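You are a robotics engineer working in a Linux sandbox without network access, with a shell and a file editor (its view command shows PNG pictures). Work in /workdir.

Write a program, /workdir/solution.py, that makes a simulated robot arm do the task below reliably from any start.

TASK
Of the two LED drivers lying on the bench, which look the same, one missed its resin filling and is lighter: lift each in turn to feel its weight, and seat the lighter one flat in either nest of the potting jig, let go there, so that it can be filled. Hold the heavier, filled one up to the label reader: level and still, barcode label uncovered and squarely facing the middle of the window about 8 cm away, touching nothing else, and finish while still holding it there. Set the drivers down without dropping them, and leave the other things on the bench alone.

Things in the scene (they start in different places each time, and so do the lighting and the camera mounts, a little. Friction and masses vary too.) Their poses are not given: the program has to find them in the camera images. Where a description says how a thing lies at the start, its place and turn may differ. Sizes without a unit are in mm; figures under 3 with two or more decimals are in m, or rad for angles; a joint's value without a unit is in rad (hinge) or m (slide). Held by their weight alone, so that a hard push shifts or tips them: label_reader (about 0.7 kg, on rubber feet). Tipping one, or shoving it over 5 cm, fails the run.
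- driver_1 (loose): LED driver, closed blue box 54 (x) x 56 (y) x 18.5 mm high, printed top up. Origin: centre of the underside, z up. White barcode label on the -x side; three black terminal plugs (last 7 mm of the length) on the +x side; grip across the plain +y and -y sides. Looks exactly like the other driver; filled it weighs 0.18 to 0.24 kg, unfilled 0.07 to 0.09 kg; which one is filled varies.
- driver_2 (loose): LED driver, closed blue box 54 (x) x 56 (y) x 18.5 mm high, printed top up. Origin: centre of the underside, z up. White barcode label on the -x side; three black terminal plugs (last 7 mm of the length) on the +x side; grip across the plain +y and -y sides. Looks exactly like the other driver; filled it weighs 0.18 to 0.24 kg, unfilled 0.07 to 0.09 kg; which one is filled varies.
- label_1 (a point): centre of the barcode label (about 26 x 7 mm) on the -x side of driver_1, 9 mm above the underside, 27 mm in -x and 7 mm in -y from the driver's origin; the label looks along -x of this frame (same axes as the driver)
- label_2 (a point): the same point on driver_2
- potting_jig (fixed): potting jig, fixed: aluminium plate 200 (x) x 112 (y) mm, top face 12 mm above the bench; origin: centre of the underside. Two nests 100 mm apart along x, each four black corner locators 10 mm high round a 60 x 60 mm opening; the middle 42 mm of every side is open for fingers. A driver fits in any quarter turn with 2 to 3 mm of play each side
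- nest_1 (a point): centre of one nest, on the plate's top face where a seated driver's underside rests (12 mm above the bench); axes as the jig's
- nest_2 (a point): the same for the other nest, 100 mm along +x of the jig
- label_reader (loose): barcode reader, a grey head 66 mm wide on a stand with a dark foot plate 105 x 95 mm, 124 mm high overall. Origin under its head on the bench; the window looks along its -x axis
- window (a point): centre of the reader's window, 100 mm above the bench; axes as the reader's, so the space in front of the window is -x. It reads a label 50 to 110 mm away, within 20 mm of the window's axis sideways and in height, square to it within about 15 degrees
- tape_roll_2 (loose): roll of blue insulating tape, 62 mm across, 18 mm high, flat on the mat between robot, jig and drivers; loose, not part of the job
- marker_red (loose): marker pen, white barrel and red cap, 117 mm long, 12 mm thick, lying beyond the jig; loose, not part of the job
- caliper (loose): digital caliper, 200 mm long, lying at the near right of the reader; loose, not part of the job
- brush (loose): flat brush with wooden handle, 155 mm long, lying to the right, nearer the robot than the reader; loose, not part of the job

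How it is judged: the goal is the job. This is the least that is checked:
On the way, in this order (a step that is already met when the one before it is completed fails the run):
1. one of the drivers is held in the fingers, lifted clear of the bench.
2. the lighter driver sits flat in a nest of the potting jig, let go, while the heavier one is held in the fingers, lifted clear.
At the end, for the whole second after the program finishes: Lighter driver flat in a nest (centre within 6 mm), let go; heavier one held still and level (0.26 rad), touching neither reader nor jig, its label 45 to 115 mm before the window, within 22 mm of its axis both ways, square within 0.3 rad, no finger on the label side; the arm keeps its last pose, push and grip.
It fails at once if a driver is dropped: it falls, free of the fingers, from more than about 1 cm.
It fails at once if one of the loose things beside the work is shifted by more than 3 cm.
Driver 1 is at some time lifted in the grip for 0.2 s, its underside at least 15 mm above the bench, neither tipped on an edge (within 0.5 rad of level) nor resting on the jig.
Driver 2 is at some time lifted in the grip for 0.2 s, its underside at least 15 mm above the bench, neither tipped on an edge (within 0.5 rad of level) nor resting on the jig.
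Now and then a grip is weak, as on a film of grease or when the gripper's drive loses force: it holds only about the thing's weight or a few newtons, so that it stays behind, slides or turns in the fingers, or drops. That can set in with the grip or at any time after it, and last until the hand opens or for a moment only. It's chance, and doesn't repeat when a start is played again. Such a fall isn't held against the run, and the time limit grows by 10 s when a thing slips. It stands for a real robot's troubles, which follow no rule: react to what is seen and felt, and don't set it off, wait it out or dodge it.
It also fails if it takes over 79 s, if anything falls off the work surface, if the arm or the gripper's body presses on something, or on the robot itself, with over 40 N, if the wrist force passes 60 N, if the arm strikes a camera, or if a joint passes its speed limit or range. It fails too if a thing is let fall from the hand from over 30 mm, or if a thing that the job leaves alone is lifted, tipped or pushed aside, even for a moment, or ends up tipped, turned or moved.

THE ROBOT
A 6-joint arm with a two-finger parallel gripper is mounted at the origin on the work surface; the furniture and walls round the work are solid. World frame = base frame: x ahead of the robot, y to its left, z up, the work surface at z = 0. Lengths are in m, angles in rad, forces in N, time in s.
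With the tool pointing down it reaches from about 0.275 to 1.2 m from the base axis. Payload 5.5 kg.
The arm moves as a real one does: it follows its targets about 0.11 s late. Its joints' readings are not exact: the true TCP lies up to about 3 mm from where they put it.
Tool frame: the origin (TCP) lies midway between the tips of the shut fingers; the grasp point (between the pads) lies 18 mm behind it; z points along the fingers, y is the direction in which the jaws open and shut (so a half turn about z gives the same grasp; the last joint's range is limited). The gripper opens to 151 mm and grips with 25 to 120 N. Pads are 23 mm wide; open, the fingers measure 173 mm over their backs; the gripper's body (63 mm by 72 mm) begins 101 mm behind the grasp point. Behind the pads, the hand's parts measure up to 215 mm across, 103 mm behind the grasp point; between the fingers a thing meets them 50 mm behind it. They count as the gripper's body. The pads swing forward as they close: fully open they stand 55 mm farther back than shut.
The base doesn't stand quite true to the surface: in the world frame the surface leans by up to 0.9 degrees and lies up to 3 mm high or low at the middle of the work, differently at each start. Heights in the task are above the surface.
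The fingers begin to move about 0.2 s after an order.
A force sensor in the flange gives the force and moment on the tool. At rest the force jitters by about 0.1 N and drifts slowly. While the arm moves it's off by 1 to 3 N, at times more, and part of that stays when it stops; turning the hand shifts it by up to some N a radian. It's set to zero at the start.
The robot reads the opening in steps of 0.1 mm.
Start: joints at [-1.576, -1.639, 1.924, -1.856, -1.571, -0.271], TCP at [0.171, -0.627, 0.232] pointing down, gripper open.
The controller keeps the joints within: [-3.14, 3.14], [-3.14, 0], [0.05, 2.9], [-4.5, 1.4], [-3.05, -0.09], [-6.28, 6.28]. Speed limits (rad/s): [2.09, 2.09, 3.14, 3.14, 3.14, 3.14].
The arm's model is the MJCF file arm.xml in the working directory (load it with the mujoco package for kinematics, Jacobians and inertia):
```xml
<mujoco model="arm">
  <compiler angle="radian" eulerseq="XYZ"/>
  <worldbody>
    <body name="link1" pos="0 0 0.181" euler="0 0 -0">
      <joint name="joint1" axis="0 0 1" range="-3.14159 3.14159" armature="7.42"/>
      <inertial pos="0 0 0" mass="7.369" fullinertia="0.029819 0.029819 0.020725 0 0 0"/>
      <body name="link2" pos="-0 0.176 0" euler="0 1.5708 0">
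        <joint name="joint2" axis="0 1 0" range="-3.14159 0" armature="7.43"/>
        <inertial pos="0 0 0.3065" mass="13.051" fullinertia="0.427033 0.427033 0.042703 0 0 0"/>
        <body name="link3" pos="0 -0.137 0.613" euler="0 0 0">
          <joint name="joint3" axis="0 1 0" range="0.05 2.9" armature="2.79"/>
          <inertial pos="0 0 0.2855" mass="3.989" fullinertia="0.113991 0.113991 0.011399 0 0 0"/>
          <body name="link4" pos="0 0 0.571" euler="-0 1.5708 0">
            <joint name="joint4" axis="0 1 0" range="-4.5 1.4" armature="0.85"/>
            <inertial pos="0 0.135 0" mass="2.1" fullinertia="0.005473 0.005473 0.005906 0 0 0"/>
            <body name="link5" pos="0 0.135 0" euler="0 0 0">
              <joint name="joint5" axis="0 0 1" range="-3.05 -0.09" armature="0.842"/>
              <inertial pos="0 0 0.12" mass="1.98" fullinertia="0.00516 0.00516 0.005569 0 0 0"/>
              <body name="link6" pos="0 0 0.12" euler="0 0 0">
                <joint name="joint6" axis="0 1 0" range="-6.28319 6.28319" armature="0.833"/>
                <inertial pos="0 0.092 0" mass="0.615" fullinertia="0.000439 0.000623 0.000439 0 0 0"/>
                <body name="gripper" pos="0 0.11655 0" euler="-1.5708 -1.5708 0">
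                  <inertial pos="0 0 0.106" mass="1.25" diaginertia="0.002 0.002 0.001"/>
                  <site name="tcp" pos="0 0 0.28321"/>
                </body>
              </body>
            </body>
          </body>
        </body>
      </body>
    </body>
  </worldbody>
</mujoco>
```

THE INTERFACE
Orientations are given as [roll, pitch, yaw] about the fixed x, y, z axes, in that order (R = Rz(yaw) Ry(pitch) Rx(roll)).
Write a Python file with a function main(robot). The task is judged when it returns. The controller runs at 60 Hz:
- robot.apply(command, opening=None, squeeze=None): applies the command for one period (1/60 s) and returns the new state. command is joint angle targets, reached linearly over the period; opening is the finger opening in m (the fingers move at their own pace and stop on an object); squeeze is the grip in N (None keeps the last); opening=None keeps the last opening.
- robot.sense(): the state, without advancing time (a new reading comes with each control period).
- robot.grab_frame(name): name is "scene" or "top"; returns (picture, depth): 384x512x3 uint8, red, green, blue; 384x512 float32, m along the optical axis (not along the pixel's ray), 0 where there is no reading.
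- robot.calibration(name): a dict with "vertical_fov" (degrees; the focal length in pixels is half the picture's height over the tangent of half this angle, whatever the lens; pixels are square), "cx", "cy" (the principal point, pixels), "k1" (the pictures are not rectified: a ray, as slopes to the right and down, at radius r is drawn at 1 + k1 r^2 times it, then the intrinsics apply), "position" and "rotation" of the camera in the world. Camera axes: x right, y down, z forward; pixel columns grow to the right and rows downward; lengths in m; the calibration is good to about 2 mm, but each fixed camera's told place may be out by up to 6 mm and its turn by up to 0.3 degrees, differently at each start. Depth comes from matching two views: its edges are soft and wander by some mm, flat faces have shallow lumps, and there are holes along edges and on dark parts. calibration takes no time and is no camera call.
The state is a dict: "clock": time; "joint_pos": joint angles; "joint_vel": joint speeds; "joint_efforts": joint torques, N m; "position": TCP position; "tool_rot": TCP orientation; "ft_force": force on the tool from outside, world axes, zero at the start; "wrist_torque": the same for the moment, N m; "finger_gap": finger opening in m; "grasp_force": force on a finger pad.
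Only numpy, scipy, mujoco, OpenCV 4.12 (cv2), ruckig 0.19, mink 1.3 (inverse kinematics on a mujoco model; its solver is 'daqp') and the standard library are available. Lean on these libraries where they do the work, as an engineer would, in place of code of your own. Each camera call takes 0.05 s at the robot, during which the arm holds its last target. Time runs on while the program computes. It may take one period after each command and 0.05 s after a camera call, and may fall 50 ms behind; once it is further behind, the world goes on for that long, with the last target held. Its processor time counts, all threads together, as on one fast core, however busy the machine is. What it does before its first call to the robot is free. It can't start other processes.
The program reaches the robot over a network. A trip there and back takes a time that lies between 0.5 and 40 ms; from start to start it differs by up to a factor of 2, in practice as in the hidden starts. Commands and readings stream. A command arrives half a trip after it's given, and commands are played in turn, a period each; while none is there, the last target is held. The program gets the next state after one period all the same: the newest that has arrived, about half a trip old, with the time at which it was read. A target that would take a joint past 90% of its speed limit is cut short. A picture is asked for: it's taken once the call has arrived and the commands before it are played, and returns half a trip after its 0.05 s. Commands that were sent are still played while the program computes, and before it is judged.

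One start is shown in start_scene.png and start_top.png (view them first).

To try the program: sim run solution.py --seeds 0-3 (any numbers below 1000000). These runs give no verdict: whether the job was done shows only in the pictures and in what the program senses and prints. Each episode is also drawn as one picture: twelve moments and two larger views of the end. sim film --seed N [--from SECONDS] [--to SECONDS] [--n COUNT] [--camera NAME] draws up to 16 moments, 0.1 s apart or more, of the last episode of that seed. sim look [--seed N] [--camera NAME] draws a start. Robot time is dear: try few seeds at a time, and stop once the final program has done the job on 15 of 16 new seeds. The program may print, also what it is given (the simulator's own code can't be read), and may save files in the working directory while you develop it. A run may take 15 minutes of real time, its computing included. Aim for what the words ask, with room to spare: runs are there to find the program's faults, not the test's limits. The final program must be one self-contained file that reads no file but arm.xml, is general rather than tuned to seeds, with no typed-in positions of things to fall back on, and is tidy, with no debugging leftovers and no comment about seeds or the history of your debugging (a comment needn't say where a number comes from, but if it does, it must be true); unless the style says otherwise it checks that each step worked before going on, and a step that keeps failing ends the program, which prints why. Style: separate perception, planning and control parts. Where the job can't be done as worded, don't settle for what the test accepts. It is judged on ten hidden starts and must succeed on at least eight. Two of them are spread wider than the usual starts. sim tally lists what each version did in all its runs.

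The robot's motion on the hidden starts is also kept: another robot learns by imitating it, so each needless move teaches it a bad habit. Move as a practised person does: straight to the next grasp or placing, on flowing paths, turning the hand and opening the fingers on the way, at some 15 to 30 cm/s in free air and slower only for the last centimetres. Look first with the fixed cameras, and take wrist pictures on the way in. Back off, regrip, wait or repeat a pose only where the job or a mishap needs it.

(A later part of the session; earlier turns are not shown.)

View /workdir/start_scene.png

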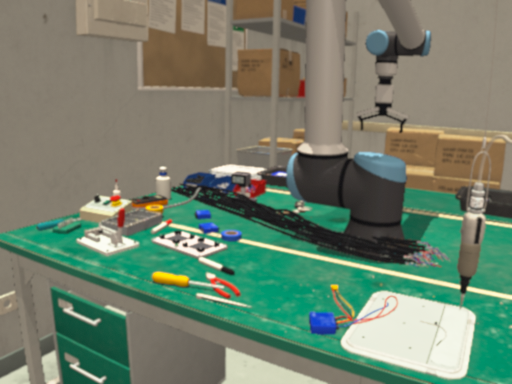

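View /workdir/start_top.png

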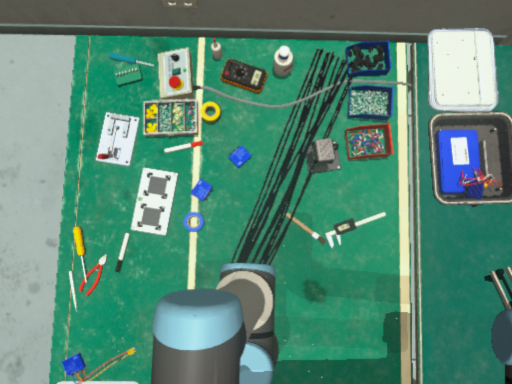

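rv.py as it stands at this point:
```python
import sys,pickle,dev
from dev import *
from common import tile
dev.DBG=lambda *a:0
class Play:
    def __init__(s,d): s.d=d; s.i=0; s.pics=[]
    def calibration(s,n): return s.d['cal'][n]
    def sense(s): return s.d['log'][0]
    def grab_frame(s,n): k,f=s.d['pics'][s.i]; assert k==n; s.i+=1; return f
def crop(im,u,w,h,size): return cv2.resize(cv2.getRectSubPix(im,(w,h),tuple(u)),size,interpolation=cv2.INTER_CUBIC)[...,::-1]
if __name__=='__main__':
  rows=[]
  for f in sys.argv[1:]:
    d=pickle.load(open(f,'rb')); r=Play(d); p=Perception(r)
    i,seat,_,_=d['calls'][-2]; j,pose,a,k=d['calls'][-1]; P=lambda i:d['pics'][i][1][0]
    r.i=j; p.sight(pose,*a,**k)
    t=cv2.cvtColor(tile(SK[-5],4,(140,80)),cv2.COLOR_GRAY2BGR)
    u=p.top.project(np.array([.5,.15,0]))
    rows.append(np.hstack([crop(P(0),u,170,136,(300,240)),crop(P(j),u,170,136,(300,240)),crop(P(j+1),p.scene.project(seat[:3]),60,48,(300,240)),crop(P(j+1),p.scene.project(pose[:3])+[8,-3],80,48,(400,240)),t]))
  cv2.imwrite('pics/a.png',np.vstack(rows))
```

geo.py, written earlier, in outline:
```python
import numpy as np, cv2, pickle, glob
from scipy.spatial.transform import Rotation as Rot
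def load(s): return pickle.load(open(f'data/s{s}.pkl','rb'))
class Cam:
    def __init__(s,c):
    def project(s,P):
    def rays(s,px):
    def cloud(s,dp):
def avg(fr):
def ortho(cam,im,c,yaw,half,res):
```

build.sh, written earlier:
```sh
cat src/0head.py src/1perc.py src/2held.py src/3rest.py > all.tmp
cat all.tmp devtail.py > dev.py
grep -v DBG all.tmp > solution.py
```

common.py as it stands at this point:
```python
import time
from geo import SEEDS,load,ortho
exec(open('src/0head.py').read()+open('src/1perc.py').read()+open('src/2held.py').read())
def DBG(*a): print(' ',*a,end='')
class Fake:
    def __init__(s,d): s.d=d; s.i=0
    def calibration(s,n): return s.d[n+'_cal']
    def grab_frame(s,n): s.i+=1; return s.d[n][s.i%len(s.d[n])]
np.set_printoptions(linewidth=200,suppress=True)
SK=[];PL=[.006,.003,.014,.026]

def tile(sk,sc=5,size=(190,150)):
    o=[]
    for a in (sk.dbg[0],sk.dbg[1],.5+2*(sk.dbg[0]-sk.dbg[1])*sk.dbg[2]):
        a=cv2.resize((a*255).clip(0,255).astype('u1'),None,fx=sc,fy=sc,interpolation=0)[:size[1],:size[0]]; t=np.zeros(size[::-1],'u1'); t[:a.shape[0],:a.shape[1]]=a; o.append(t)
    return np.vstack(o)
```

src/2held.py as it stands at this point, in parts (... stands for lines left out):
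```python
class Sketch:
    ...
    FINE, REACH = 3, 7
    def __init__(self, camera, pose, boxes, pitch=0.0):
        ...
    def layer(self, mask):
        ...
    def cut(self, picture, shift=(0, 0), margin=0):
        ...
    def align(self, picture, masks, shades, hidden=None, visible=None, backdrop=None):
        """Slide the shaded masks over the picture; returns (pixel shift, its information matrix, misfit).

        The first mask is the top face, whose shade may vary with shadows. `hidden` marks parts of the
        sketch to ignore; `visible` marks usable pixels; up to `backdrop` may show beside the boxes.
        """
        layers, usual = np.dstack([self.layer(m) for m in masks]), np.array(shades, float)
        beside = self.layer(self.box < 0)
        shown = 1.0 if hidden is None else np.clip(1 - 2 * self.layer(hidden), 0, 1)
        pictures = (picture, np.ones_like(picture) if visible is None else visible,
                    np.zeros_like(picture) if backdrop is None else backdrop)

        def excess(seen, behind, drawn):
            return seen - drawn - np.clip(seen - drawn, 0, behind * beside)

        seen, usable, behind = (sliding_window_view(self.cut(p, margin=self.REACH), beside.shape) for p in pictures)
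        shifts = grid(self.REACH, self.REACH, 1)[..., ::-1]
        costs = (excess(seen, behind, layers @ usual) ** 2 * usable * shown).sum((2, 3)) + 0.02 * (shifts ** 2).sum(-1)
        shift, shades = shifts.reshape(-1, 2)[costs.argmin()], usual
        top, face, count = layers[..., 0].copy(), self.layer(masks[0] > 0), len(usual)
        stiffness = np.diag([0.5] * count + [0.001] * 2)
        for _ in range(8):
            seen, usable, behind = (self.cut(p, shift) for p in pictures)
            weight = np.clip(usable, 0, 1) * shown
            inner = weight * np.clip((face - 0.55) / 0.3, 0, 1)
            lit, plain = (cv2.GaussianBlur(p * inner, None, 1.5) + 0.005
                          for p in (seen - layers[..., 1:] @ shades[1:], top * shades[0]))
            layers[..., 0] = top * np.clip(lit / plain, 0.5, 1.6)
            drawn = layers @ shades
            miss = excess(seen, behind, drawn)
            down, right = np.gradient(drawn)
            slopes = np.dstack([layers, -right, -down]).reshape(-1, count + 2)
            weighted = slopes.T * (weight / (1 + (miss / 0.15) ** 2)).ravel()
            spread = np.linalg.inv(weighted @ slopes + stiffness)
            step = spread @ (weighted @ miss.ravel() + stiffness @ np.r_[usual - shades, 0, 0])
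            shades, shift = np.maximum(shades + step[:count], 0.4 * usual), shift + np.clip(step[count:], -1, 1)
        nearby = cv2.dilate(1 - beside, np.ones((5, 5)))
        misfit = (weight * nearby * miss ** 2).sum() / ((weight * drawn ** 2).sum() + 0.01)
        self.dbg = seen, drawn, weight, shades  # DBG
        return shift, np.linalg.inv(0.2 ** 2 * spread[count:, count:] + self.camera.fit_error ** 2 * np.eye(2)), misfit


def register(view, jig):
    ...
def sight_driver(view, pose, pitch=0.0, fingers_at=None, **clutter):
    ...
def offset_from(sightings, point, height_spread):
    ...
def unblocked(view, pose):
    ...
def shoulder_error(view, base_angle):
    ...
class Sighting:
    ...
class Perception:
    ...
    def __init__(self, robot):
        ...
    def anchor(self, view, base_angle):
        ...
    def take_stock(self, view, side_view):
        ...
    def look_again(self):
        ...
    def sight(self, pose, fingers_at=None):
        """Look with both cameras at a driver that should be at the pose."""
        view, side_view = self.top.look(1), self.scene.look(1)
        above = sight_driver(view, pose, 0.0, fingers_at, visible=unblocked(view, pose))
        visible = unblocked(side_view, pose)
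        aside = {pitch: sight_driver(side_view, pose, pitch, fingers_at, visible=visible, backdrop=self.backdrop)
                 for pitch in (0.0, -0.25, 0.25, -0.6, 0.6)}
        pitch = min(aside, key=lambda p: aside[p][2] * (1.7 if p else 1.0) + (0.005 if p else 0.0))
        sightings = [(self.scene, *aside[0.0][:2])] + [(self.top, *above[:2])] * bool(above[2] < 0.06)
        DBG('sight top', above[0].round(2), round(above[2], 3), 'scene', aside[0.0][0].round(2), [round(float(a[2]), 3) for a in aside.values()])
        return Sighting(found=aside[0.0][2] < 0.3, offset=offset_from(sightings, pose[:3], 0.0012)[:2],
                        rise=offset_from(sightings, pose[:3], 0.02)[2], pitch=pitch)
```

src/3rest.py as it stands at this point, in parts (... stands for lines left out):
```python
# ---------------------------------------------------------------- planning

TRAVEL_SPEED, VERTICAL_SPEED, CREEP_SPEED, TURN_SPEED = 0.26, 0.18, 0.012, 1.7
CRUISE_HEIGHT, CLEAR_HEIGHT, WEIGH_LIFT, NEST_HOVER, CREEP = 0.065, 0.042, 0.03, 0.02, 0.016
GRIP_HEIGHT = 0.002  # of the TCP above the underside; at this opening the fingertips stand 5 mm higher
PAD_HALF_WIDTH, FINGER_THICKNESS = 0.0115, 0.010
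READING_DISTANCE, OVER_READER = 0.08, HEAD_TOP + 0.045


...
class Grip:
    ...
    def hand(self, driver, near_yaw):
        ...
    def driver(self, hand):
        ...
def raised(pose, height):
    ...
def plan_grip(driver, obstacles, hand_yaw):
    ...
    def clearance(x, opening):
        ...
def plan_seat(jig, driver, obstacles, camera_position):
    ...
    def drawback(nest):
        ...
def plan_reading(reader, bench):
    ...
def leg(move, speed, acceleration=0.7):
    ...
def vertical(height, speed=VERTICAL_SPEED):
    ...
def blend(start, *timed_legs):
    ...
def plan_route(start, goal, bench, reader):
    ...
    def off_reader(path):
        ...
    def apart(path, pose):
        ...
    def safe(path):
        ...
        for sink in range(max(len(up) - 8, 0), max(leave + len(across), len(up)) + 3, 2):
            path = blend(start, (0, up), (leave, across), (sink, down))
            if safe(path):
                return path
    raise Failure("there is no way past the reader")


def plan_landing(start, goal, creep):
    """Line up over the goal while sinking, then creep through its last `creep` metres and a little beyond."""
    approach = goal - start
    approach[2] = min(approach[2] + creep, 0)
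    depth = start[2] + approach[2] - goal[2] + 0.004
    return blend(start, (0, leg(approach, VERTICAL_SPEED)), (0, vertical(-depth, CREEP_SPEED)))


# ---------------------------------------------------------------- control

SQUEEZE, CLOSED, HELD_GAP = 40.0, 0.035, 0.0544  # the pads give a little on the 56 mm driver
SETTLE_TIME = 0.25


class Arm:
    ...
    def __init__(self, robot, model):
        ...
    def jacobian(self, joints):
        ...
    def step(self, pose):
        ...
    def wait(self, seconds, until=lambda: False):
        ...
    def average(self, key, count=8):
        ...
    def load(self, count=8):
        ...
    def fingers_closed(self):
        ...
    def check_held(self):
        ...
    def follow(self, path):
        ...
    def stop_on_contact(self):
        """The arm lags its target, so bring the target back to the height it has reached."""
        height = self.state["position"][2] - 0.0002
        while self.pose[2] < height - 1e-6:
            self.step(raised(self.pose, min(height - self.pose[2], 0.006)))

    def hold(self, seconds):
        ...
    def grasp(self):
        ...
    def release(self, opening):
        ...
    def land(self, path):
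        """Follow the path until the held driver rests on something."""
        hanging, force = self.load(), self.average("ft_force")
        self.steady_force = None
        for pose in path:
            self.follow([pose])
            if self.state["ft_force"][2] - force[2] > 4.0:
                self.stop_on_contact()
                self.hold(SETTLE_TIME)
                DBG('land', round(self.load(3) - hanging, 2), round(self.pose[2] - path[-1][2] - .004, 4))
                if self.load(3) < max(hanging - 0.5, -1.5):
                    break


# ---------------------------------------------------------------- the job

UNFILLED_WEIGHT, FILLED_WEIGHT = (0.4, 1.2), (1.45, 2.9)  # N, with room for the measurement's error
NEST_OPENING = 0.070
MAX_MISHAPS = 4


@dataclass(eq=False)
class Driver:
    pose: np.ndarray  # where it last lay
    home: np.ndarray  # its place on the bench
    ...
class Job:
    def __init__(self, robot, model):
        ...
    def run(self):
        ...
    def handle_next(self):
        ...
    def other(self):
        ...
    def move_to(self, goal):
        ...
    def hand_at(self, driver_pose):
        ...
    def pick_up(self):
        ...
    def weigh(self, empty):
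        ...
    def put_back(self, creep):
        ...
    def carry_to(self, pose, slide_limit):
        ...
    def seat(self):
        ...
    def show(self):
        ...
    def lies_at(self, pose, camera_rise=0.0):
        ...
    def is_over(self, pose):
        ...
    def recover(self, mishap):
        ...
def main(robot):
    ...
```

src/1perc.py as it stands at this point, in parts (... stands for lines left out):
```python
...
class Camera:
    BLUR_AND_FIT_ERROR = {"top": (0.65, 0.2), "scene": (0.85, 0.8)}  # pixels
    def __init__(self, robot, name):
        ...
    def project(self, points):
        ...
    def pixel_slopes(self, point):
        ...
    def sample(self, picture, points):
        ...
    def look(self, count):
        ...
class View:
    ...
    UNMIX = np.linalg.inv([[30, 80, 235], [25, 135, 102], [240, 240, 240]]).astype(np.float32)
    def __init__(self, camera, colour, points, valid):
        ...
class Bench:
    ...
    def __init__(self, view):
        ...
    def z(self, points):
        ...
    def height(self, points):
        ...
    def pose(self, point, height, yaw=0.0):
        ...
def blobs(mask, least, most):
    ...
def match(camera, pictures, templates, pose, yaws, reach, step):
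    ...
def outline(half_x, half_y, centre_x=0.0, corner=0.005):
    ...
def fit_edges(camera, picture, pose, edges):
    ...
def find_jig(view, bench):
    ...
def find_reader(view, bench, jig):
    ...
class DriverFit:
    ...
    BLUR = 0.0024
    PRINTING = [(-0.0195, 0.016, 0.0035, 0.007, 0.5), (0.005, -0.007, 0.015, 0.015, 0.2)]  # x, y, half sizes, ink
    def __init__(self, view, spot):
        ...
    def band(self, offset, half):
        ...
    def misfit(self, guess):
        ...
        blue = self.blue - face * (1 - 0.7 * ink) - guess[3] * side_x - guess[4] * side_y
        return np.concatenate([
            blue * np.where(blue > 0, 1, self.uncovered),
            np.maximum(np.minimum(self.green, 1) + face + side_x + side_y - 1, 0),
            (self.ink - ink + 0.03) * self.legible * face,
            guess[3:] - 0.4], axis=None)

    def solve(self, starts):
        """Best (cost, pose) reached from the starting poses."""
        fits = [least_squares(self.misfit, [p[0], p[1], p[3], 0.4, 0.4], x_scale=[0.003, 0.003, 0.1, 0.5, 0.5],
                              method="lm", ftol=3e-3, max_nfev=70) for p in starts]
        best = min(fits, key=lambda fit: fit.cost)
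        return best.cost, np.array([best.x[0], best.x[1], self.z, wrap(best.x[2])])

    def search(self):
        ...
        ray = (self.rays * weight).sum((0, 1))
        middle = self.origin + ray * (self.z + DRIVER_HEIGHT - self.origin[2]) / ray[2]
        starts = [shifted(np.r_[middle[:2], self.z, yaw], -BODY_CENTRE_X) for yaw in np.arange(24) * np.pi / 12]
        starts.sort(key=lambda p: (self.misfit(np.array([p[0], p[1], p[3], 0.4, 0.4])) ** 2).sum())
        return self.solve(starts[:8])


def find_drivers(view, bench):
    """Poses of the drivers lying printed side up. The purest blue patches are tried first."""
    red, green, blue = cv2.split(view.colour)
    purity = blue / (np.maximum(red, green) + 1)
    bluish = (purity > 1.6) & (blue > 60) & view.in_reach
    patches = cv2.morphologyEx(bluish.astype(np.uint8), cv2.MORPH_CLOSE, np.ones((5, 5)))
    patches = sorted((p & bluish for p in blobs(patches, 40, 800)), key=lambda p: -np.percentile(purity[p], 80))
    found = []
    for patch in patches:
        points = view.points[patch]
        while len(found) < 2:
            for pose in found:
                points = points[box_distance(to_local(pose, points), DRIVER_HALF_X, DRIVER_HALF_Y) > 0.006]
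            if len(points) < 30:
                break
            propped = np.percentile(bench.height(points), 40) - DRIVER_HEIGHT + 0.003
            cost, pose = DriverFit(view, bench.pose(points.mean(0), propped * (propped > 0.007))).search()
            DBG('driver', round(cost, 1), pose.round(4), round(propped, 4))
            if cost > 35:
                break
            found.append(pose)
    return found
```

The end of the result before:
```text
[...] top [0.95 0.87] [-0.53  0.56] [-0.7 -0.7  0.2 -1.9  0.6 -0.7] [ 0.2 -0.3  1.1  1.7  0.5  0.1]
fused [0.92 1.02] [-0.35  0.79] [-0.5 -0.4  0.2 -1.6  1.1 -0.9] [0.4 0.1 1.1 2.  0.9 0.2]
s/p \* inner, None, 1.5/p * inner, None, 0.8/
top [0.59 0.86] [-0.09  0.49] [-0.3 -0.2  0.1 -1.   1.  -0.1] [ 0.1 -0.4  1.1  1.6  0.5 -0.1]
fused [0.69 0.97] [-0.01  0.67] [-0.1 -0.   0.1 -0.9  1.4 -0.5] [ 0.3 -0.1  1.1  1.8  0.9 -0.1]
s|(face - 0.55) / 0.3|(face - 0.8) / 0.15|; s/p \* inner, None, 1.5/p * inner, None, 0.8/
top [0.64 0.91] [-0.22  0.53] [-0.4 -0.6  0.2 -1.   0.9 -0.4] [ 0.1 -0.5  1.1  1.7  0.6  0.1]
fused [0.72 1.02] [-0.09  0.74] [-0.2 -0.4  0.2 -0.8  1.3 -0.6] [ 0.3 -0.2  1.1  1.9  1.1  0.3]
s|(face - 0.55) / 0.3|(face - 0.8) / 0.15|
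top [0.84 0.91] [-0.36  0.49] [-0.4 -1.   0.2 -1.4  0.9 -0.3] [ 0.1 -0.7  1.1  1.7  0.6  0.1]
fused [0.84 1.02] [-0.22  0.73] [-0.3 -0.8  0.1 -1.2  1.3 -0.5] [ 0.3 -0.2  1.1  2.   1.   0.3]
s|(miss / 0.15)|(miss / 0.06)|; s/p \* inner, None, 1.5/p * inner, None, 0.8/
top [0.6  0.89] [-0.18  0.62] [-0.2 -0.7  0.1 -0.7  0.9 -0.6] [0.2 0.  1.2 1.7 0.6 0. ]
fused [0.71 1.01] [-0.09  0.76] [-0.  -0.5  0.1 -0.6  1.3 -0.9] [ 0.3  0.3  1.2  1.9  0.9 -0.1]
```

```bash
cd /workdir; python - <<'E'
def sub(s,a,b):
    assert a in s,a
    return s.replace(a,b)
s=open('src/2held.py').read()
s=sub(s,"p * inner, None, 1.5","p * inner, None, 0.9")
open('src/2held.py','w').write(s)
s=open('src/3rest.py').read()
a=s.index("def plan_landing"); b=s.index("# ---------------------------------------------------------------- control")
s=s[:a]+'''def plan_landing(start, goal, creep):
    """Line up over the goal while sinking, creep through the last `creep` metres, and slow again to touch down."""
    approach = goal - start
    approach[2] = min(approach[2] + creep, 0)
    depth = start[2] + approach[2] - goal[2]
    return blend(start, (0, leg(approach, VERTICAL_SPEED)), (0, vertical(-max(depth / 2 - 0.001, 0), TOUCH_SPEED)),
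                 (0, vertical(-depth / 2 - 0.005, TOUCH_SPEED)))


'''+s[b:]
s=sub(s,"CREEP_SPEED, TURN_SPEED = 0.26, 0.18, 0.012","TOUCH_SPEED, TURN_SPEED = 0.26, 0.18, 0.007")
a=s.index("        hanging, force = "); b=s.index("\n\n# ---------------------------------------------------------------- the job")
s=s[:a]+'''        hanging, force = self.load(), self.average("ft_force")[2]
        self.steady_force = None
        for _ in range(4):
            for pose in path[path[:, 2] < self.pose[2]]:
                self.follow([pose])
                if self.state["ft_force"][2] - force > 3.0:
                    break
            else:
                return
            self.stop_on_contact()
            self.hold(SETTLE_TIME)
            DBG('land', round(self.load(3) - hanging, 2), round(self.pose[2] - path[-1][2] - .004, 4))
            if self.load(3) < max(hanging - 0.5, -1.5):
                return
            force = self.average("ft_force", 3)[2]
        raise Lost("the driver keeps catching on something on its way down")
'''+s[b:]
s=sub(s,"until the held driver rests on something.","until the joint torques confirm that the held driver rests on something, or to its end.")
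s=sub(s,'[2] - 0.0002\n','[2] - 0.00015\n')
s=sub(s,"MAX_MISHAPS = 4","MAX_MISHAPS = 6")
open('src/3rest.py','w').write(s)
E
sh build.sh
F='shoulder|register|reader \[|^    grip |drawn|^[0-9]+ run|  driver |grasped|printed'
sim run dev.py --seeds 106-113| grep -Ev "$F" | sed -E 's/np.float64//; s/Sighting//; s/(rise=\(-?0\.[0-9]{4})[0-9]*/\1/; s/\(forces.*limit\)//'
```

```text
seed 106: ran (17.46 s, 0.32 s of it while the program computed)
  peaks : {'wrist_N': 10.88, 'joint_speed': 0.48}
    Weighed a driver: 0.088 kg.
    sight top [ 0.11 -0.11] 0.006 scene [0.12 0.29] [0.01, 0.033, 0.039, 0.061, 0.202]
    carried 7.725 (found=np.True_, offset=array([ 0.0003, -0.0003]), rise=(-0.0008), pitch=0.0)
    land -2.96 0.0
    sight top [-0.02 -0.04] 0.004 scene [0.02 0.44] [0.045, 0.061, 0.142, 0.079, 0.389]
    lies (found=np.True_, offset=array([0.0001, 0.0001]), rise=(-0.0011), pitch=0.0)
    Weighed a driver: 0.222 kg.
    sight top [0. 0.] 0.0 scene [-1.14  0.63] [0.005, 0.269, 0.042, 0.155, 0.061]
    carried 15.85 (found=np.True_, offset=array([0.0014, 0.0014]), rise=(-0.0020), pitch=0.0)
    Done: the lighter driver is in the jig and the heavier one is before the reader.
    runs/r65743.pkl 16.1333
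seed 107: ran (31.92 s, 0.52 s of it while the program computed)
  peaks : {'wrist_N': 14.86, 'joint_speed': 0.61}
    Mishap: the driver is slipping in the fingers.
    land -4.26 0.0027
    sight top [0. 0.] 0.0 scene [-5.18  6.16] [0.005, 0.004, 0.05, 0.007, 0.15]
    lies (found=np.True_, offset=array([0.0041, 0.0089]), rise=(-0.0223), pitch=0.0)
    Weighed a driver: 0.211 kg.
    land -3.97 0.0003
    Weighed a driver: 0.085 kg.
    sight top [ 0.49 -0.05] 0.004 scene [0.24 0.85] [0.009, 0.59, 0.065, 0.327, 0.112]
    carried 22.65 (found=np.True_, offset=array([ 0.0001, -0.0012]), rise=(-0.0028), pitch=0.0)
    land -3.36 0.0016
    sight top [0.05 0.06] 0.005 scene [-1.06  1.07] [0.016, 0.544, 0.074, 0.362, 0.149]
    lies (found=np.True_, offset=array([0.    , 0.0003]), rise=(-0.0032), pitch=0.0)
    sight top [ 0.45 -0.03] 0.015 scene [-0.61  1.  ] [0.009, 1.873, 0.035, 0.097, 0.078]
    carried 30.2583 (found=np.True_, offset=array([0.0005, 0.0011]), rise=(-0.0035), pitch=0.0)
    Done: the lighter driver is in the jig and the heavier one is before the reader.
    runs/r65324.pkl 30.55
seed 108: ran (18.79 s, 0.29 s of it while the program computed)
  peaks : {'wrist_N': 11.07, 'joint_speed': 0.57}
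    Weighed a driver: 0.080 kg.
    sight top [0.61 0.53] 0.005 scene [0.77 1.07] [0.014, 0.041, 0.116, 0.086, 0.436]
    carried 8.2 (found=np.True_, offset=array([-0.0015, -0.0015]), rise=(-0.0033), pitch=0.0)
    land -3.26 0.0005
    sight top [-0.04  0.05] 0.008 scene [-0.36  1.34] [0.067, 0.116, 0.111, 0.147, 0.435]
    lies (found=np.True_, offset=array([-0.0001,  0.0005]), rise=(-0.0036), pitch=0.0)
    Weighed a driver: 0.226 kg.
    sight top [-0.98  0.85] 0.022 scene [-0.11  0.87] [0.007, 0.102, 0.043, 0.205, 0.12]
    carried 17.1333 (found=np.True_, offset=array([-0.0004,  0.0009]), rise=(-0.0029), pitch=0.0)
    Done: the lighter driver is in the jig and the heavier one is before the reader.
    runs/r36966.pkl 17.45
seed 109: ran (22.01 s, 0.29 s of it while the program computed)
  peaks : {'wrist_N': 15.08, 'joint_speed': 0.61}
    Weighed a driver: 0.212 kg.
    land -4.17 0.0004
    Weighed a driver: 0.076 kg.
    sight top [0.33 0.51] 0.003 scene [0.97 1.18] [0.025, 0.044, 0.14, 0.09, 0.368]
    carried 13.2167 (found=np.True_, offset=array([-0.0015, -0.0008]), rise=(-0.0031), pitch=0.0)
    land -3.48 0.001
    sight top [0.04 0.1 ] 0.002 scene [0.08 0.76] [0.053, 0.059, 0.247, 0.088, 0.314]
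    lies (found=np.True_, offset=array([-0.0003,  0.0001]), rise=(-0.0020), pitch=0.0)
    sight top [0. 0.] 0.0 scene [-0.06  0.97] [0.015, 0.443, 0.227, 0.208, 0.216]
    carried 20.35 (found=np.True_, offset=array([-0.0003,  0.0005]), rise=(-0.0033), pitch=0.0)
    Done: the lighter driver is in the jig and the heavier one is before the reader.
    runs/r41358.pkl 20.6667
seed 110: ran (21.43 s, 0.28 s of it while the program computed)
  peaks : {'wrist_N': 12.69, 'joint_speed': 0.35}
    Weighed a driver: 0.202 kg.
    land -3.89 0.0004
    Weighed a driver: 0.087 kg.
    sight top [0.24 0.59] 0.003 scene [0.31 0.28] [0.017, 0.39, 0.06, 0.212, 0.111]
    carried 13.225 (found=np.True_, offset=array([-0.0016, -0.0006]), rise=(-0.0009), pitch=0.0)
    land -3.17 -0.0011
    sight top [-0.    0.23] 0.003 scene [-1.01  1.11] [0.032, 0.354, 0.079, 0.416, 0.139]
    lies (found=np.True_, offset=array([-0.0005,  0.0004]), rise=(-0.0030), pitch=0.0)
    sight top [-0.05 -0.05] 0.031 scene [0.43 0.57] [0.016, 0.763, 0.035, 0.238, 0.038]
    carried 19.8 (found=np.True_, offset=array([-0.0008,  0.    ]), rise=(-0.0019), pitch=0.0)
    Done: the lighter driver is in the jig and the heavier one is before the reader.
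    runs/r6151.pkl 20.1
seed 111: ran (22.37 s, 0.29 s of it while the program computed)
  peaks : {'wrist_N': 11.78, 'joint_speed': 0.56}
    Weighed a driver: 0.216 kg.
    land -3.89 0.0003
    Weighed a driver: 0.084 kg.
    sight top [-0.33 -0.96] 0.003 scene [-0.89  0.33] [0.007, 0.197, 0.149, 0.311, 0.182]
    carried 13.2333 (found=np.True_, offset=array([0.0028, 0.001 ]), rise=(-0.0008), pitch=0.0)
    land -2.98 0.0009
    sight top [-0.09 -0.1 ] 0.003 scene [0.11 0.1 ] [0.028, 0.276, 0.141, 0.34, 0.188]
    lies (found=np.True_, offset=array([0.0002, 0.0002]), rise=(-0.0001), pitch=0.0)
    sight top [0. 0.] 0.0 scene [-1.29  0.41] [0.013, 0.063, 0.033, 0.311, 0.202]
    carried 20.75 (found=np.True_, offset=array([0.0017, 0.0013]), rise=(-0.0012), pitch=0.0)
    Done: the lighter driver is in the jig and the heavier one is before the reader.
    runs/r16196.pkl 21.0417
seed 112: ran (17.84 s, 0.29 s of it while the program computed)
  peaks : {'wrist_N': 14.0, 'joint_speed': 0.38}
    Weighed a driver: 0.072 kg.
    sight top [0.54 0.06] 0.002 scene [ 0.32 -0.08] [0.006, 0.305, 0.04, 0.265, 0.128]
    carried 7.8167 (found=np.True_, offset=array([-0.0002, -0.0015]), rise=(-0.0003), pitch=0.0)
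    land -2.93 -0.0002
    sight top [-0.08  0.09] 0.001 scene [0.11 0.03] [0.014, 0.269, 0.04, 0.364, 0.121]
    lies (found=np.True_, offset=array([-0.0003,  0.0002]), rise=(7.279394292158718e-05), pitch=0.0)
    Weighed a driver: 0.207 kg.
    sight top [0. 0.] 0.0 scene [-1.04  0.05] [0.019, 2.652, 0.058, 0.141, 0.158]
    carried 16.1833 (found=np.True_, offset=array([0.0014, 0.0008]), rise=(-0.0001), pitch=0.0)
    Done: the lighter driver is in the jig and the heavier one is before the reader.
    runs/r93764.pkl 16.5
seed 113: ran (42.83 s, 0.75 s of it while the program computed)
  peaks : {'wrist_N': 12.73, 'joint_speed': 0.7}
    Weighed a driver: 0.083 kg.
    Mishap: the driver is slipping in the fingers.
    land -3.84 0.0062
    sight top [0. 0.] 0.0 scene [-1.4   2.64] [0.022, 0.028, 0.014, 0.183, 0.085]
    lies (found=np.True_, offset=array([0.0005, 0.0028]), rise=(-0.0093), pitch=0.0)
    sight top [3.96 0.04] 0.023 scene [0.62 0.74] [0.156, 0.067, 0.26, 0.049, 0.259]
    carried 19.1667 (found=np.True_, offset=array([ 0.0005, -0.0105]), rise=(-0.0067), pitch=-0.6)
    Mishap: the driver has slid or turned in the fingers.
    land -3.37 0.0005
    sight top [-0.22 -0.54] 0.005 scene [-0.35  0.72] [0.013, 0.015, 0.074, 0.056, 0.239]
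    carried 33.6917 (found=np.True_, offset=array([0.0014, 0.0008]), rise=(-0.0019), pitch=0.0)
    land -2.89 0.0006
    sight top [-0.23 -0.14] 0.006 scene [0.25 0.91] [0.06, 0.071, 0.154, 0.076, 0.372]
    lies (found=np.True_, offset=array([0.0002, 0.0007]), rise=(-0.0021), pitch=0.0)
    Weighed a driver: 0.234 kg.
    sight top [0. 0.] 0.0 scene [-1.26  0.08] [0.003, 0.093, 0.011, 0.097, 0.085]
    carried 41.175 (found=np.True_, offset=array([0.0015, 0.001 ]), rise=(-0.0001), pitch=0.0)
    Done: the lighter driver is in the jig and the heavier one is before the reader.
    runs/r80078.pkl 41.4667
```

```bash
cd /workdir; cat > t11.py <<'E'
from rv import *
rows=[]
dev.DBG=lambda *a: print(*a) if a[0] in('driver',) else 0
for f,cs in(('65324',[0]),('80078',[0,1,2])):
    d=pickle.load(open(f'runs/r{f}.pkl','rb')); r=Play(d); p=Perception(r); P=lambda i:d['pics'][i][1][0]
    print([n[0] for n,_ in d['pics']],[(c[0],c[1],c[2]) for c in d['calls']])
    for c in cs:
        i,pose,a,k=d['calls'][c]; j=0
        if c: j=r.i=i-4; p.look_again()
        r.i=i; p.sight(pose,*a); g=lambda k:cv2.cvtColor(np.hstack(np.split(tile(k,5,(130,240)),3)),cv2.COLOR_GRAY2BGR)
        rows.append(np.hstack([crop(P(j),p.top.project(d['calls'][0][1][:3]),80,80,(240,240)),crop(P(i),p.top.project(pose[:3]),50,50,(240,240)),crop(P(i+1),p.scene.project(pose[:3]),60,48,(300,240)),g(SK[-6]),g(SK[-5])]))
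cv2.imwrite('pics/a.png',np.vstack(rows))
E
python t11.py
```

View /workdir/pics/a.png

```text
driver 1.9 [ 0.5805  0.1083 -0.0009  1.6091] -0.0013
driver 1.3 [ 0.6341  0.0098 -0.0002 -0.392 ] -0.0001
['t', 't', 't', 's', 't', 's', 't', 't', 't', 's', 't', 's', 't', 's', 't', 's'] [(4, array([ 0.6341,  0.0098, -0.0002, -0.392 ]), (np.float64(-0.002),)), (10, array([0.353 , 0.2771, 0.0299, 1.6634]), (np.float64(-0.002),)), (12, array([0.353 , 0.2771, 0.0099, 1.6634]), (np.float64(-0.002),)), (14, array([ 0.5843, -0.0242,  0.0914,  1.8317]), (np.float64(-0.002),))]
driver 5.3 [0.5039 0.1351 0.0016 2.888 ] 0.0005
driver 6.9 [ 0.4637 -0.0359  0.0007  1.2608] -0.0022
['t', 't', 't', 's', 't', 's', 't', 't', 't', 's', 't', 's', 't', 't', 't', 's', 't', 's', 't', 's', 't', 's'] [(4, array([ 0.4637, -0.0359,  0.0007,  1.2608]), (np.float64(-0.002),)), (10, array([ 0.3403,  0.2649,  0.0343, -1.5302]), (np.float64(-0.002),)), (16, array([ 0.3403,  0.2649,  0.0343, -1.5302]), (np.float64(-0.002),)), (18, array([ 0.3403,  0.2649,  0.0143, -1.5302]), (np.float64(-0.002),)), (20, array([ 0.5492, -0.066 ,  0.0914,  1.3833]), (np.float64(-0.002),))]
driver 7.7 [ 0.4623 -0.0425  0.0007 -1.8015] -0.002
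driver 5.3 [0.5039 0.1351 0.0016 2.888 ] 0.0003
driver 1.9 [ 0.4669 -0.0307  0.0007 -0.3803] -0.001
driver 5.3 [0.5039 0.1351 0.0016 2.8881] 0.0004
```

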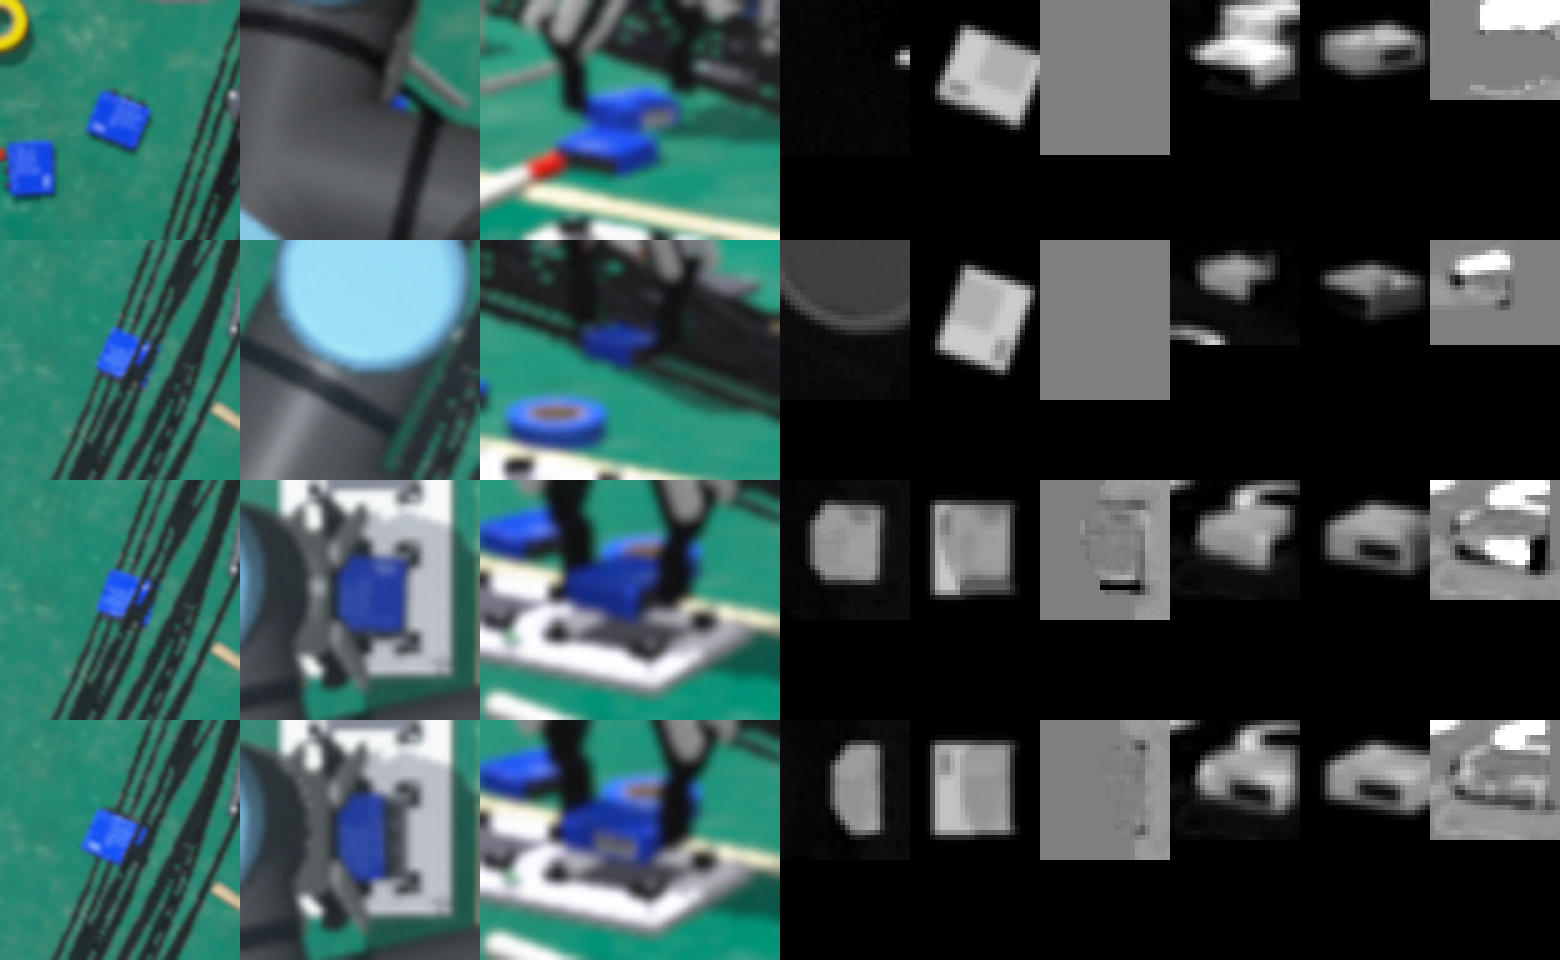

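```bash
cd /workdir; python - <<'E'
import pickle,numpy as np,glob
for f in sorted(glob.glob('runs/*')):
    L=pickle.load(open(f,'rb'))['log']; F=np.array([s['grasp_force'] for s in L]); G=np.array([s['finger_gap'] for s in L])*1e3
    i=[k+5 for k in range(30,len(F)-6) if F[k]>30 and F[k-1]<=30 and F[k-20]<1]; print(f,[(float(G[k].round(2)),float(F[k].round(1))) for k in i])
def sub(s,a,b):
    assert a in s,a
    return s.replace(a,b)
s=open('src/1perc.py').read()
a=s.index("    def solve(self"); b=s.index("def find_drivers")
s=s[:a]+'''    def solve(self, middle, yaw):
        """(cost, pose) of the fit that starts with the blue body's middle and yaw as given."""
        x, y = middle[:2] - turn(yaw) @ [BODY_CENTRE_X, 0]
        fit = least_squares(self.misfit, [x, y, yaw, 0.4, 0.4], x_scale=[0.003, 0.003, 0.1, 0.5, 0.5],
                            method="lm", ftol=3e-3, max_nfev=70)
        return fit.cost, np.array([fit.x[0], fit.x[1], self.z, wrap(fit.x[2])])

    def search(self):
        """Best (cost, pose): the outline is found from all sides, then its quarter turns are compared."""
        ray = (self.rays * (np.maximum(self.blue - 0.3, 0)[..., None] + 1e-9)).sum((0, 1))
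        middle = self.origin + ray * (self.z + DRIVER_HEIGHT - self.origin[2]) / ray[2]
        fits = [self.solve(middle, eighth * np.pi / 4) for eighth in range(8)]
        _, pose = min(fits, key=lambda fit: fit[0])
        fits += [self.solve(shifted(pose, BODY_CENTRE_X), pose[3] + quarter * np.pi / 2) for quarter in (1, 2, 3)]
        SK.append(fits)  # DBG
        return min(fits, key=lambda fit: fit[0])


'''+s[b:]
open('src/1perc.py','w').write(s)
s=open('src/2held.py').read()
s=sub(s,'''        costs = (excess(seen, behind, layers @ usual) ** 2 * usable * shown).sum((2, 3)) + 0.02 * (shifts ** 2).sum(-1)
''','''        costs = excess(seen, behind, layers @ usual) ** 2 * usable + 0.05 * (1 - usable) * (1 - beside)
        costs = (costs * shown).sum((2, 3)) + 0.04 * (shifts ** 2).sum(-1)
''')
s=sub(s,"        visible = unblocked(side_view, pose)\n","""        visible, backdrop = unblocked(side_view, pose), self.backdrop.copy()
        if any(np.linalg.norm(driver[:3] - pose[:3]) < 0.01 for driver in self.drivers):  # it is not its own backdrop
            footprint = grid(DRIVER_HALF_X + 0.005, DRIVER_HALF_Y + 0.005, 0.06).reshape(-1, 2)
            corners = np.vstack([to_world(shifted(pose, z=z), footprint) for z in (-0.005, DRIVER_HEIGHT + 0.005)])
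            cv2.fillConvexPoly(backdrop, cv2.convexHull(self.scene.project(corners).round().astype(np.int32)), 0)
""")
s=sub(s,"backdrop=self.backdrop)","backdrop=backdrop)")
open('src/2held.py','w').write(s)
E
sh build.sh; mkdir -p looks; for s in $(seq 300 449); do sim look --seed $s --camera top >/dev/null; mv pics/look_$s.png looks/; done; ls looks | wc -l
cat > t12.py <<'E'
from rv import *
from geo import load,ortho
from common import Fake
import glob,time
cam=Camera(Fake(load(7)),'top'); A=[]
class B(Bench):
    def __init__(s): s.slope=np.zeros(2); s.level=0
for f in sorted(glob.glob('looks/*')):
    im=cv2.imread(f)[...,::-1].astype('f4'); P=cam.position+cam.rays*(.016-cam.position[2])/cam.rays[...,2:]
    v=View(cam,im,P,np.ones(im.shape[:2],bool)); SK.clear(); t=time.time(); ds=find_drivers(v,B()); t=time.time()-t
    if len(ds)!=2 or len(SK)!=2 or t>.3: print(f,len(ds),len(SK),t)
    for fits in SK[:2]:
        c,po=min(fits,key=lambda f:f[0]); c2=min(x for x,p in fits if abs(wrap(p[3]-po[3]))>.3)
        a=ortho(cam,im,po+[0,0,DRIVER_HEIGHT,0],po[3],.048,.0006)[...,::-1].clip(0,255).astype('u1').copy()[:160,:160].copy()
        cv2.rectangle(a,(80-45,80-47),(80+33,80+47),(0,255,255),1); cv2.putText(a,f'{f[-7:-4]} {c:.1f} {c2:.1f}',(2,14),0,.5,(255,255,255)); A.append((c2-c,c,a))
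T=[a[2] for a in sorted(A,key=lambda a:a[0])[:27]+sorted(A,key=lambda a:-a[1])[:18]]
cv2.imwrite('pics/a.png',np.vstack([np.hstack(T[i:i+9]) for i in range(0,45,9)]))
E
python t12.py
```

View /workdir/pics/a.png

```text
runs/r16196.pkl [(54.41, 43.1), (54.41, 43.1), (54.41, 43.4)]
runs/r30525.pkl [(54.29, 42.3), (54.41, 40.2), (54.29, 42.5)]
runs/r35701.pkl [(54.41, 41.9), (54.41, 42.2), (54.41, 42.2), (54.41, 42.6), (54.41, 42.2)]
runs/r36966.pkl [(54.41, 42.4), (54.41, 43.6)]
runs/r41358.pkl [(54.53, 41.9), (54.9, 39.7), (54.53, 42.2)]
runs/r56207.pkl [(54.41, 42.5), (54.41, 43.2)]
runs/r6151.pkl [(54.41, 41.7), (54.41, 42.9), (54.41, 42.0)]
runs/r65324.pkl [(54.29, 42.9), (54.29, 43.1), (54.29, 42.6), (54.29, 43.1)]
runs/r65743.pkl [(54.41, 42.6), (54.41, 43.3)]
runs/r80078.pkl [(53.19, 39.4), (53.19, 39.5), (54.41, 42.6), (54.41, 42.7)]
runs/r82950.pkl [(54.29, 43.1), (54.29, 42.7), (54.29, 43.3), (54.29, 43.2), (54.29, 43.2)]
runs/r87120.pkl [(54.29, 42.3), (54.17, 42.5), (54.29, 42.4)]
runs/r93764.pkl [(54.41, 40.1), (54.17, 42.8)]
runs/r95419.pkl [(54.29, 42.4), (54.17, 43.0)]
runs/r98520.pkl [(54.53, 42.6), (54.41, 43.6), (54.41, 43.5)]
0
mv: cannot stat 'pics/look_300.png': No such file or directory
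mv: cannot stat 'pics/look_301.png': No such file or directory
mv: cannot stat 'pics/look_302.png': No such file or directory
mv: cannot stat 'pics/look_303.png': No such file or directory
mv: cannot stat 'pics/look_304.png': No such file or directory
mv: cannot stat 'pics/look_305.png': No such file or directory
mv: cannot stat 'pics/look_306.png': No such file or directory
mv: cannot stat 'pics/look_307.png': No such file or directory
mv: cannot stat 'pics/look_308.png': No such file or directory
mv: cannot stat 'pics/look_309.png': No such file or directory
mv: cannot stat 'pics/look_310.png': No such file or directory
mv: cannot stat 'pics/look_311.png': No such file or directory
mv: cannot stat 'pics/look_312.png': No such file or directory
mv: cannot stat 'pics/look_313.png': No such file or directory
mv: cannot stat 'pics/look_314.png': No such file or directory
mv: cannot stat 'pics/look_315.png': No such file or directory
mv: cannot stat 'pics/look_316.png': No such file or directory
mv: cannot stat 'pics/look_317.png': No such file or directory
mv: cannot stat 'pics/look_318.png': No such file or directory
mv: cannot stat 'pics/look_319.png': No such file or directory
mv: cannot stat 'pics/look_320.png': No such file or directory
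mv: cannot stat 'pics/look_321.png': No such file or directory
mv: cannot stat 'pics/look_322.png': No such file or directory
mv: cannot stat 'pics/look_323.png': No such file or directory
mv: cannot stat 'pics/look_324.png': No such file or directory
mv: cannot stat 'pics/look_325.png': No such file or directory
mv: cannot stat 'pics/look_326.png': No such file or directory
mv: cannot stat 'pics/look_327.png': No such file or directory
mv: cannot stat 'pics/look_328.png': No such file or directory
mv: cannot stat 'pics/look_329.png': No such file or directory
mv: cannot stat 'pics/look_330.png': No such file or directory
mv: cannot stat 'pics/look_331.png': No such file or directory
mv: cannot stat 'pics/look_332.png': No such file or directory
mv: cannot stat 'pics/look_333.png': No such file or directory
mv: cannot stat 'pics/look_334.png': No such file or directory
mv: cannot stat 'pics/look_335.png': No such file or directory
mv: cannot stat 'pics/look_336.png': No such file or directory
mv: cannot stat 'pics/look_337.png': No such file or directory
mv: cannot stat 'pics/look_338.png': No such file or directory
mv: cannot stat 'pics/look_339.png': No such file or directory
mv: cannot stat 'pics/look_340.png': No such file or directory
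mv: cannot stat 'pics/look_341.png': No such file or directory
mv: cannot stat 'pics/look_342.png': No such file or directory
mv: cannot stat 'pics/look_343.png': No such file or directory
mv: cannot stat 'pics/look_344.png': No such file or directory
mv: cannot stat 'pics/look_345.png': No such file or directory
mv: cannot stat 'pics/look_346.png': No such file or directory
mv: cannot stat 'pics/look_347.png': No such file or directory
mv: cannot stat 'pics/look_348.png': No such file or directory
mv: cannot stat 'pics/look_349.png': No such file or directory
mv: cannot stat 'pics/look_350.png': No such file or directory
mv: cannot stat 'pics/look_351.png': No such file or directory
mv: cannot stat 'pics/look_352.png': No such file or directory
mv: cannot stat 'pics/look_353.png': No such file or directory
mv: cannot stat 'pics/look_354.png': No such file or directory
mv: cannot stat 'pics/look_355.png': No such file or directory
mv: cannot stat 'pics/look_356.png': No such file or directory
mv: cannot stat 'pics/look_357.png': No such file or directory
mv: cannot stat 'pics/look_358.png': No such file or directory
mv: cannot stat 'pics/look_359.png': No such file or directory
mv: cannot stat 'pics/look_360.png': No such file or directory
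mv: cannot stat 'pics/look_361.png': No such file or directory
mv: cannot stat 'pics/look_362.png': No such file or directory
mv: cannot stat 'pics/look_363.png': No such file or directory
mv: cannot stat 'pics/look_364.png': No such file or directory
mv: cannot stat 'pics/look_365.png': No such file or directory
mv: cannot stat 'pics/look_366.png': No such file or directory
mv: cannot stat 'pics/look_367.png': No such file or directory
mv: cannot stat 'pics/look_368.png': No such file or directory
mv: cannot stat 'pics/look_369.png': No such file or directory
mv: cannot stat 'pics/look_370.png': No such file or directory
mv: cannot stat 'pics/look_371.png': No such file or directory
mv: cannot stat 'pics/look_372.png': No such file or directory
mv: cannot stat 'pics/look_373.png': No such file or directory
mv: cannot stat 'pics/look_374.png': No such file or directory
mv: cannot stat 'pics/look_375.png': No such file or directory
mv: cannot stat 'pics/look_376.png': No such file or directory
mv: cannot stat 'pics/look_377.png': No such file or directory
mv: cannot stat 'pics/look_378.png': No such file or directory
mv: cannot stat 'pics/look_379.png': No such file or directory
mv: cannot stat 'pics/look_380.png': No such file or directory
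mv: cannot stat 'pics/look_381.png': No such file or directory
mv: cannot stat 'pics/look_382.png': No such file or directory
mv: cannot stat 'pics/look_383.png': No such file or directory
mv: cannot stat 'pics/look_384.png': No such file or directory
mv: cannot stat 'pics/look_385.png': No such file or directory
mv: cannot stat 'pics/look_386.png': No such file or directory
mv: cannot stat 'pics/look_387.png': No such file or directory
mv: cannot stat 'pics/look_388.png': No such file or directory
mv: cannot stat 'pics/look_389.png': No such file or directory
mv: cannot stat 'pics/look_390.png': No such file or directory
mv: cannot stat 'pics/look_391.png': No such file or directory
mv: cannot stat 'pics/look_392.png': No such file or directory
mv: cannot stat 'pics/look_393.png': No such file or directory
mv: cannot stat 'pics/look_394.png': No such file or directory
mv: cannot stat 'pics/look_395.png': No such file or directory
mv: cannot stat 'pics/look_396.png': No such file or directory
mv: cannot stat 'pics/look_397.png': No such file or directory
mv: cannot stat 'pics/look_398.png': No such file or directory
mv: cannot stat 'pics/look_399.png': No such file or directory
mv: cannot stat 'pics/look_400.png': No such file or directory
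mv: cannot stat 'pics/look_401.png': No such file or directory
mv: cannot stat 'pics/look_402.png': No such file or directory
mv: cannot stat 'pics/look_403.png': No such file or directory
mv: cannot stat 'pics/look_404.png': No such file or directory
mv: cannot stat 'pics/look_405.png': No such file or directory
mv: cannot stat 'pics/look_406.png': No such file or directory
mv: cannot stat 'pics/look_407.png': No such file or directory
mv: cannot stat 'pics/look_408.png': No such file or directory
mv: cannot stat 'pics/look_409.png': No such file or directory
mv: cannot stat 'pics/look_410.png': No such file or directory
mv: cannot stat 'pics/look_411.png': No such file or directory
mv: cannot stat 'pics/look_412.png': No such file or directory
mv: cannot stat 'pics/look_413.png': No such file or directory
mv: cannot stat 'pics/look_414.png': No such file or directory
mv: cannot stat 'pics/look_415.png': No such file or directory
mv: cannot stat 'pics/look_416.png': No such file or directory
mv: cannot stat 'pics/look_417.png': No such file or directory
mv: cannot stat 'pics/look_418.png': No such file or directory
mv: cannot stat 'pics/look_419.png': No such file or directory
mv: cannot stat 'pics/look_420.png': No such file or directory
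mv: cannot stat 'pics/look_421.png': No such file or directory
mv: cannot stat 'pics/look_422.png': No such file or directory
mv: cannot stat 'pics/look_423.png': No such file or directory
mv: cannot stat 'pics/look_424.png': No such file or directory
mv: cannot stat 'pics/look_425.png': No such file or directory
mv: cannot stat 'pics/look_426.png': No such file or directory
mv: cannot stat 'pics/look_427.png': No such file or directory
mv: cannot stat 'pics/look_428.png': No such file or directory
mv: cannot stat 'pics/look_429.png': No such file or directory
mv: cannot stat 'pics/look_430.png': No such file or directory
mv: cannot stat 'pics/look_431.png': No such file or directory
mv: cannot stat 'pics/look_432.png': No such file or directory
mv: cannot stat 'pics/look_433.png': No such file or directory
mv: cannot stat 'pics/look_434.png': No such file or directory
mv: cannot stat 'pics/look_435.png': No such file or directory
mv: cannot stat 'pics/look_436.png': No such file or directory
mv: cannot stat 'pics/look_437.png': No such file or directory
mv: cannot stat 'pics/look_438.png': No such file or directory
mv: cannot stat 'pics/look_439.png': No such file or directory
mv: cannot stat 'pics/look_440.png': No such file or directory
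mv: cannot stat 'pics/look_441.png': No such file or directory
mv: cannot stat 'pics/look_442.png': No such file or directory
mv: cannot stat 'pics/look_443.png': No such file or directory
mv: cannot stat 'pics/look_444.png': No such file or directory
mv: cannot stat 'pics/look_445.png': No such file or directory
mv: cannot stat 'pics/look_446.png': No such file or directory
mv: cannot stat 'pics/look_447.png': No such file or directory
mv: cannot stat 'pics/look_448.png': No such file or directory
mv: cannot stat 'pics/look_449.png': No such file or directory
Traceback (most recent call last):
  File "/workdir/t12.py", line 17, in <module>
    cv2.imwrite('pics/a.png',np.vstack([np.hstack(T[i:i+9]) for i in range(0,45,9)]))
                                        ~~~~~~~~~^^^^^^^^^^
ValueError: need at least one array to concatenate
```

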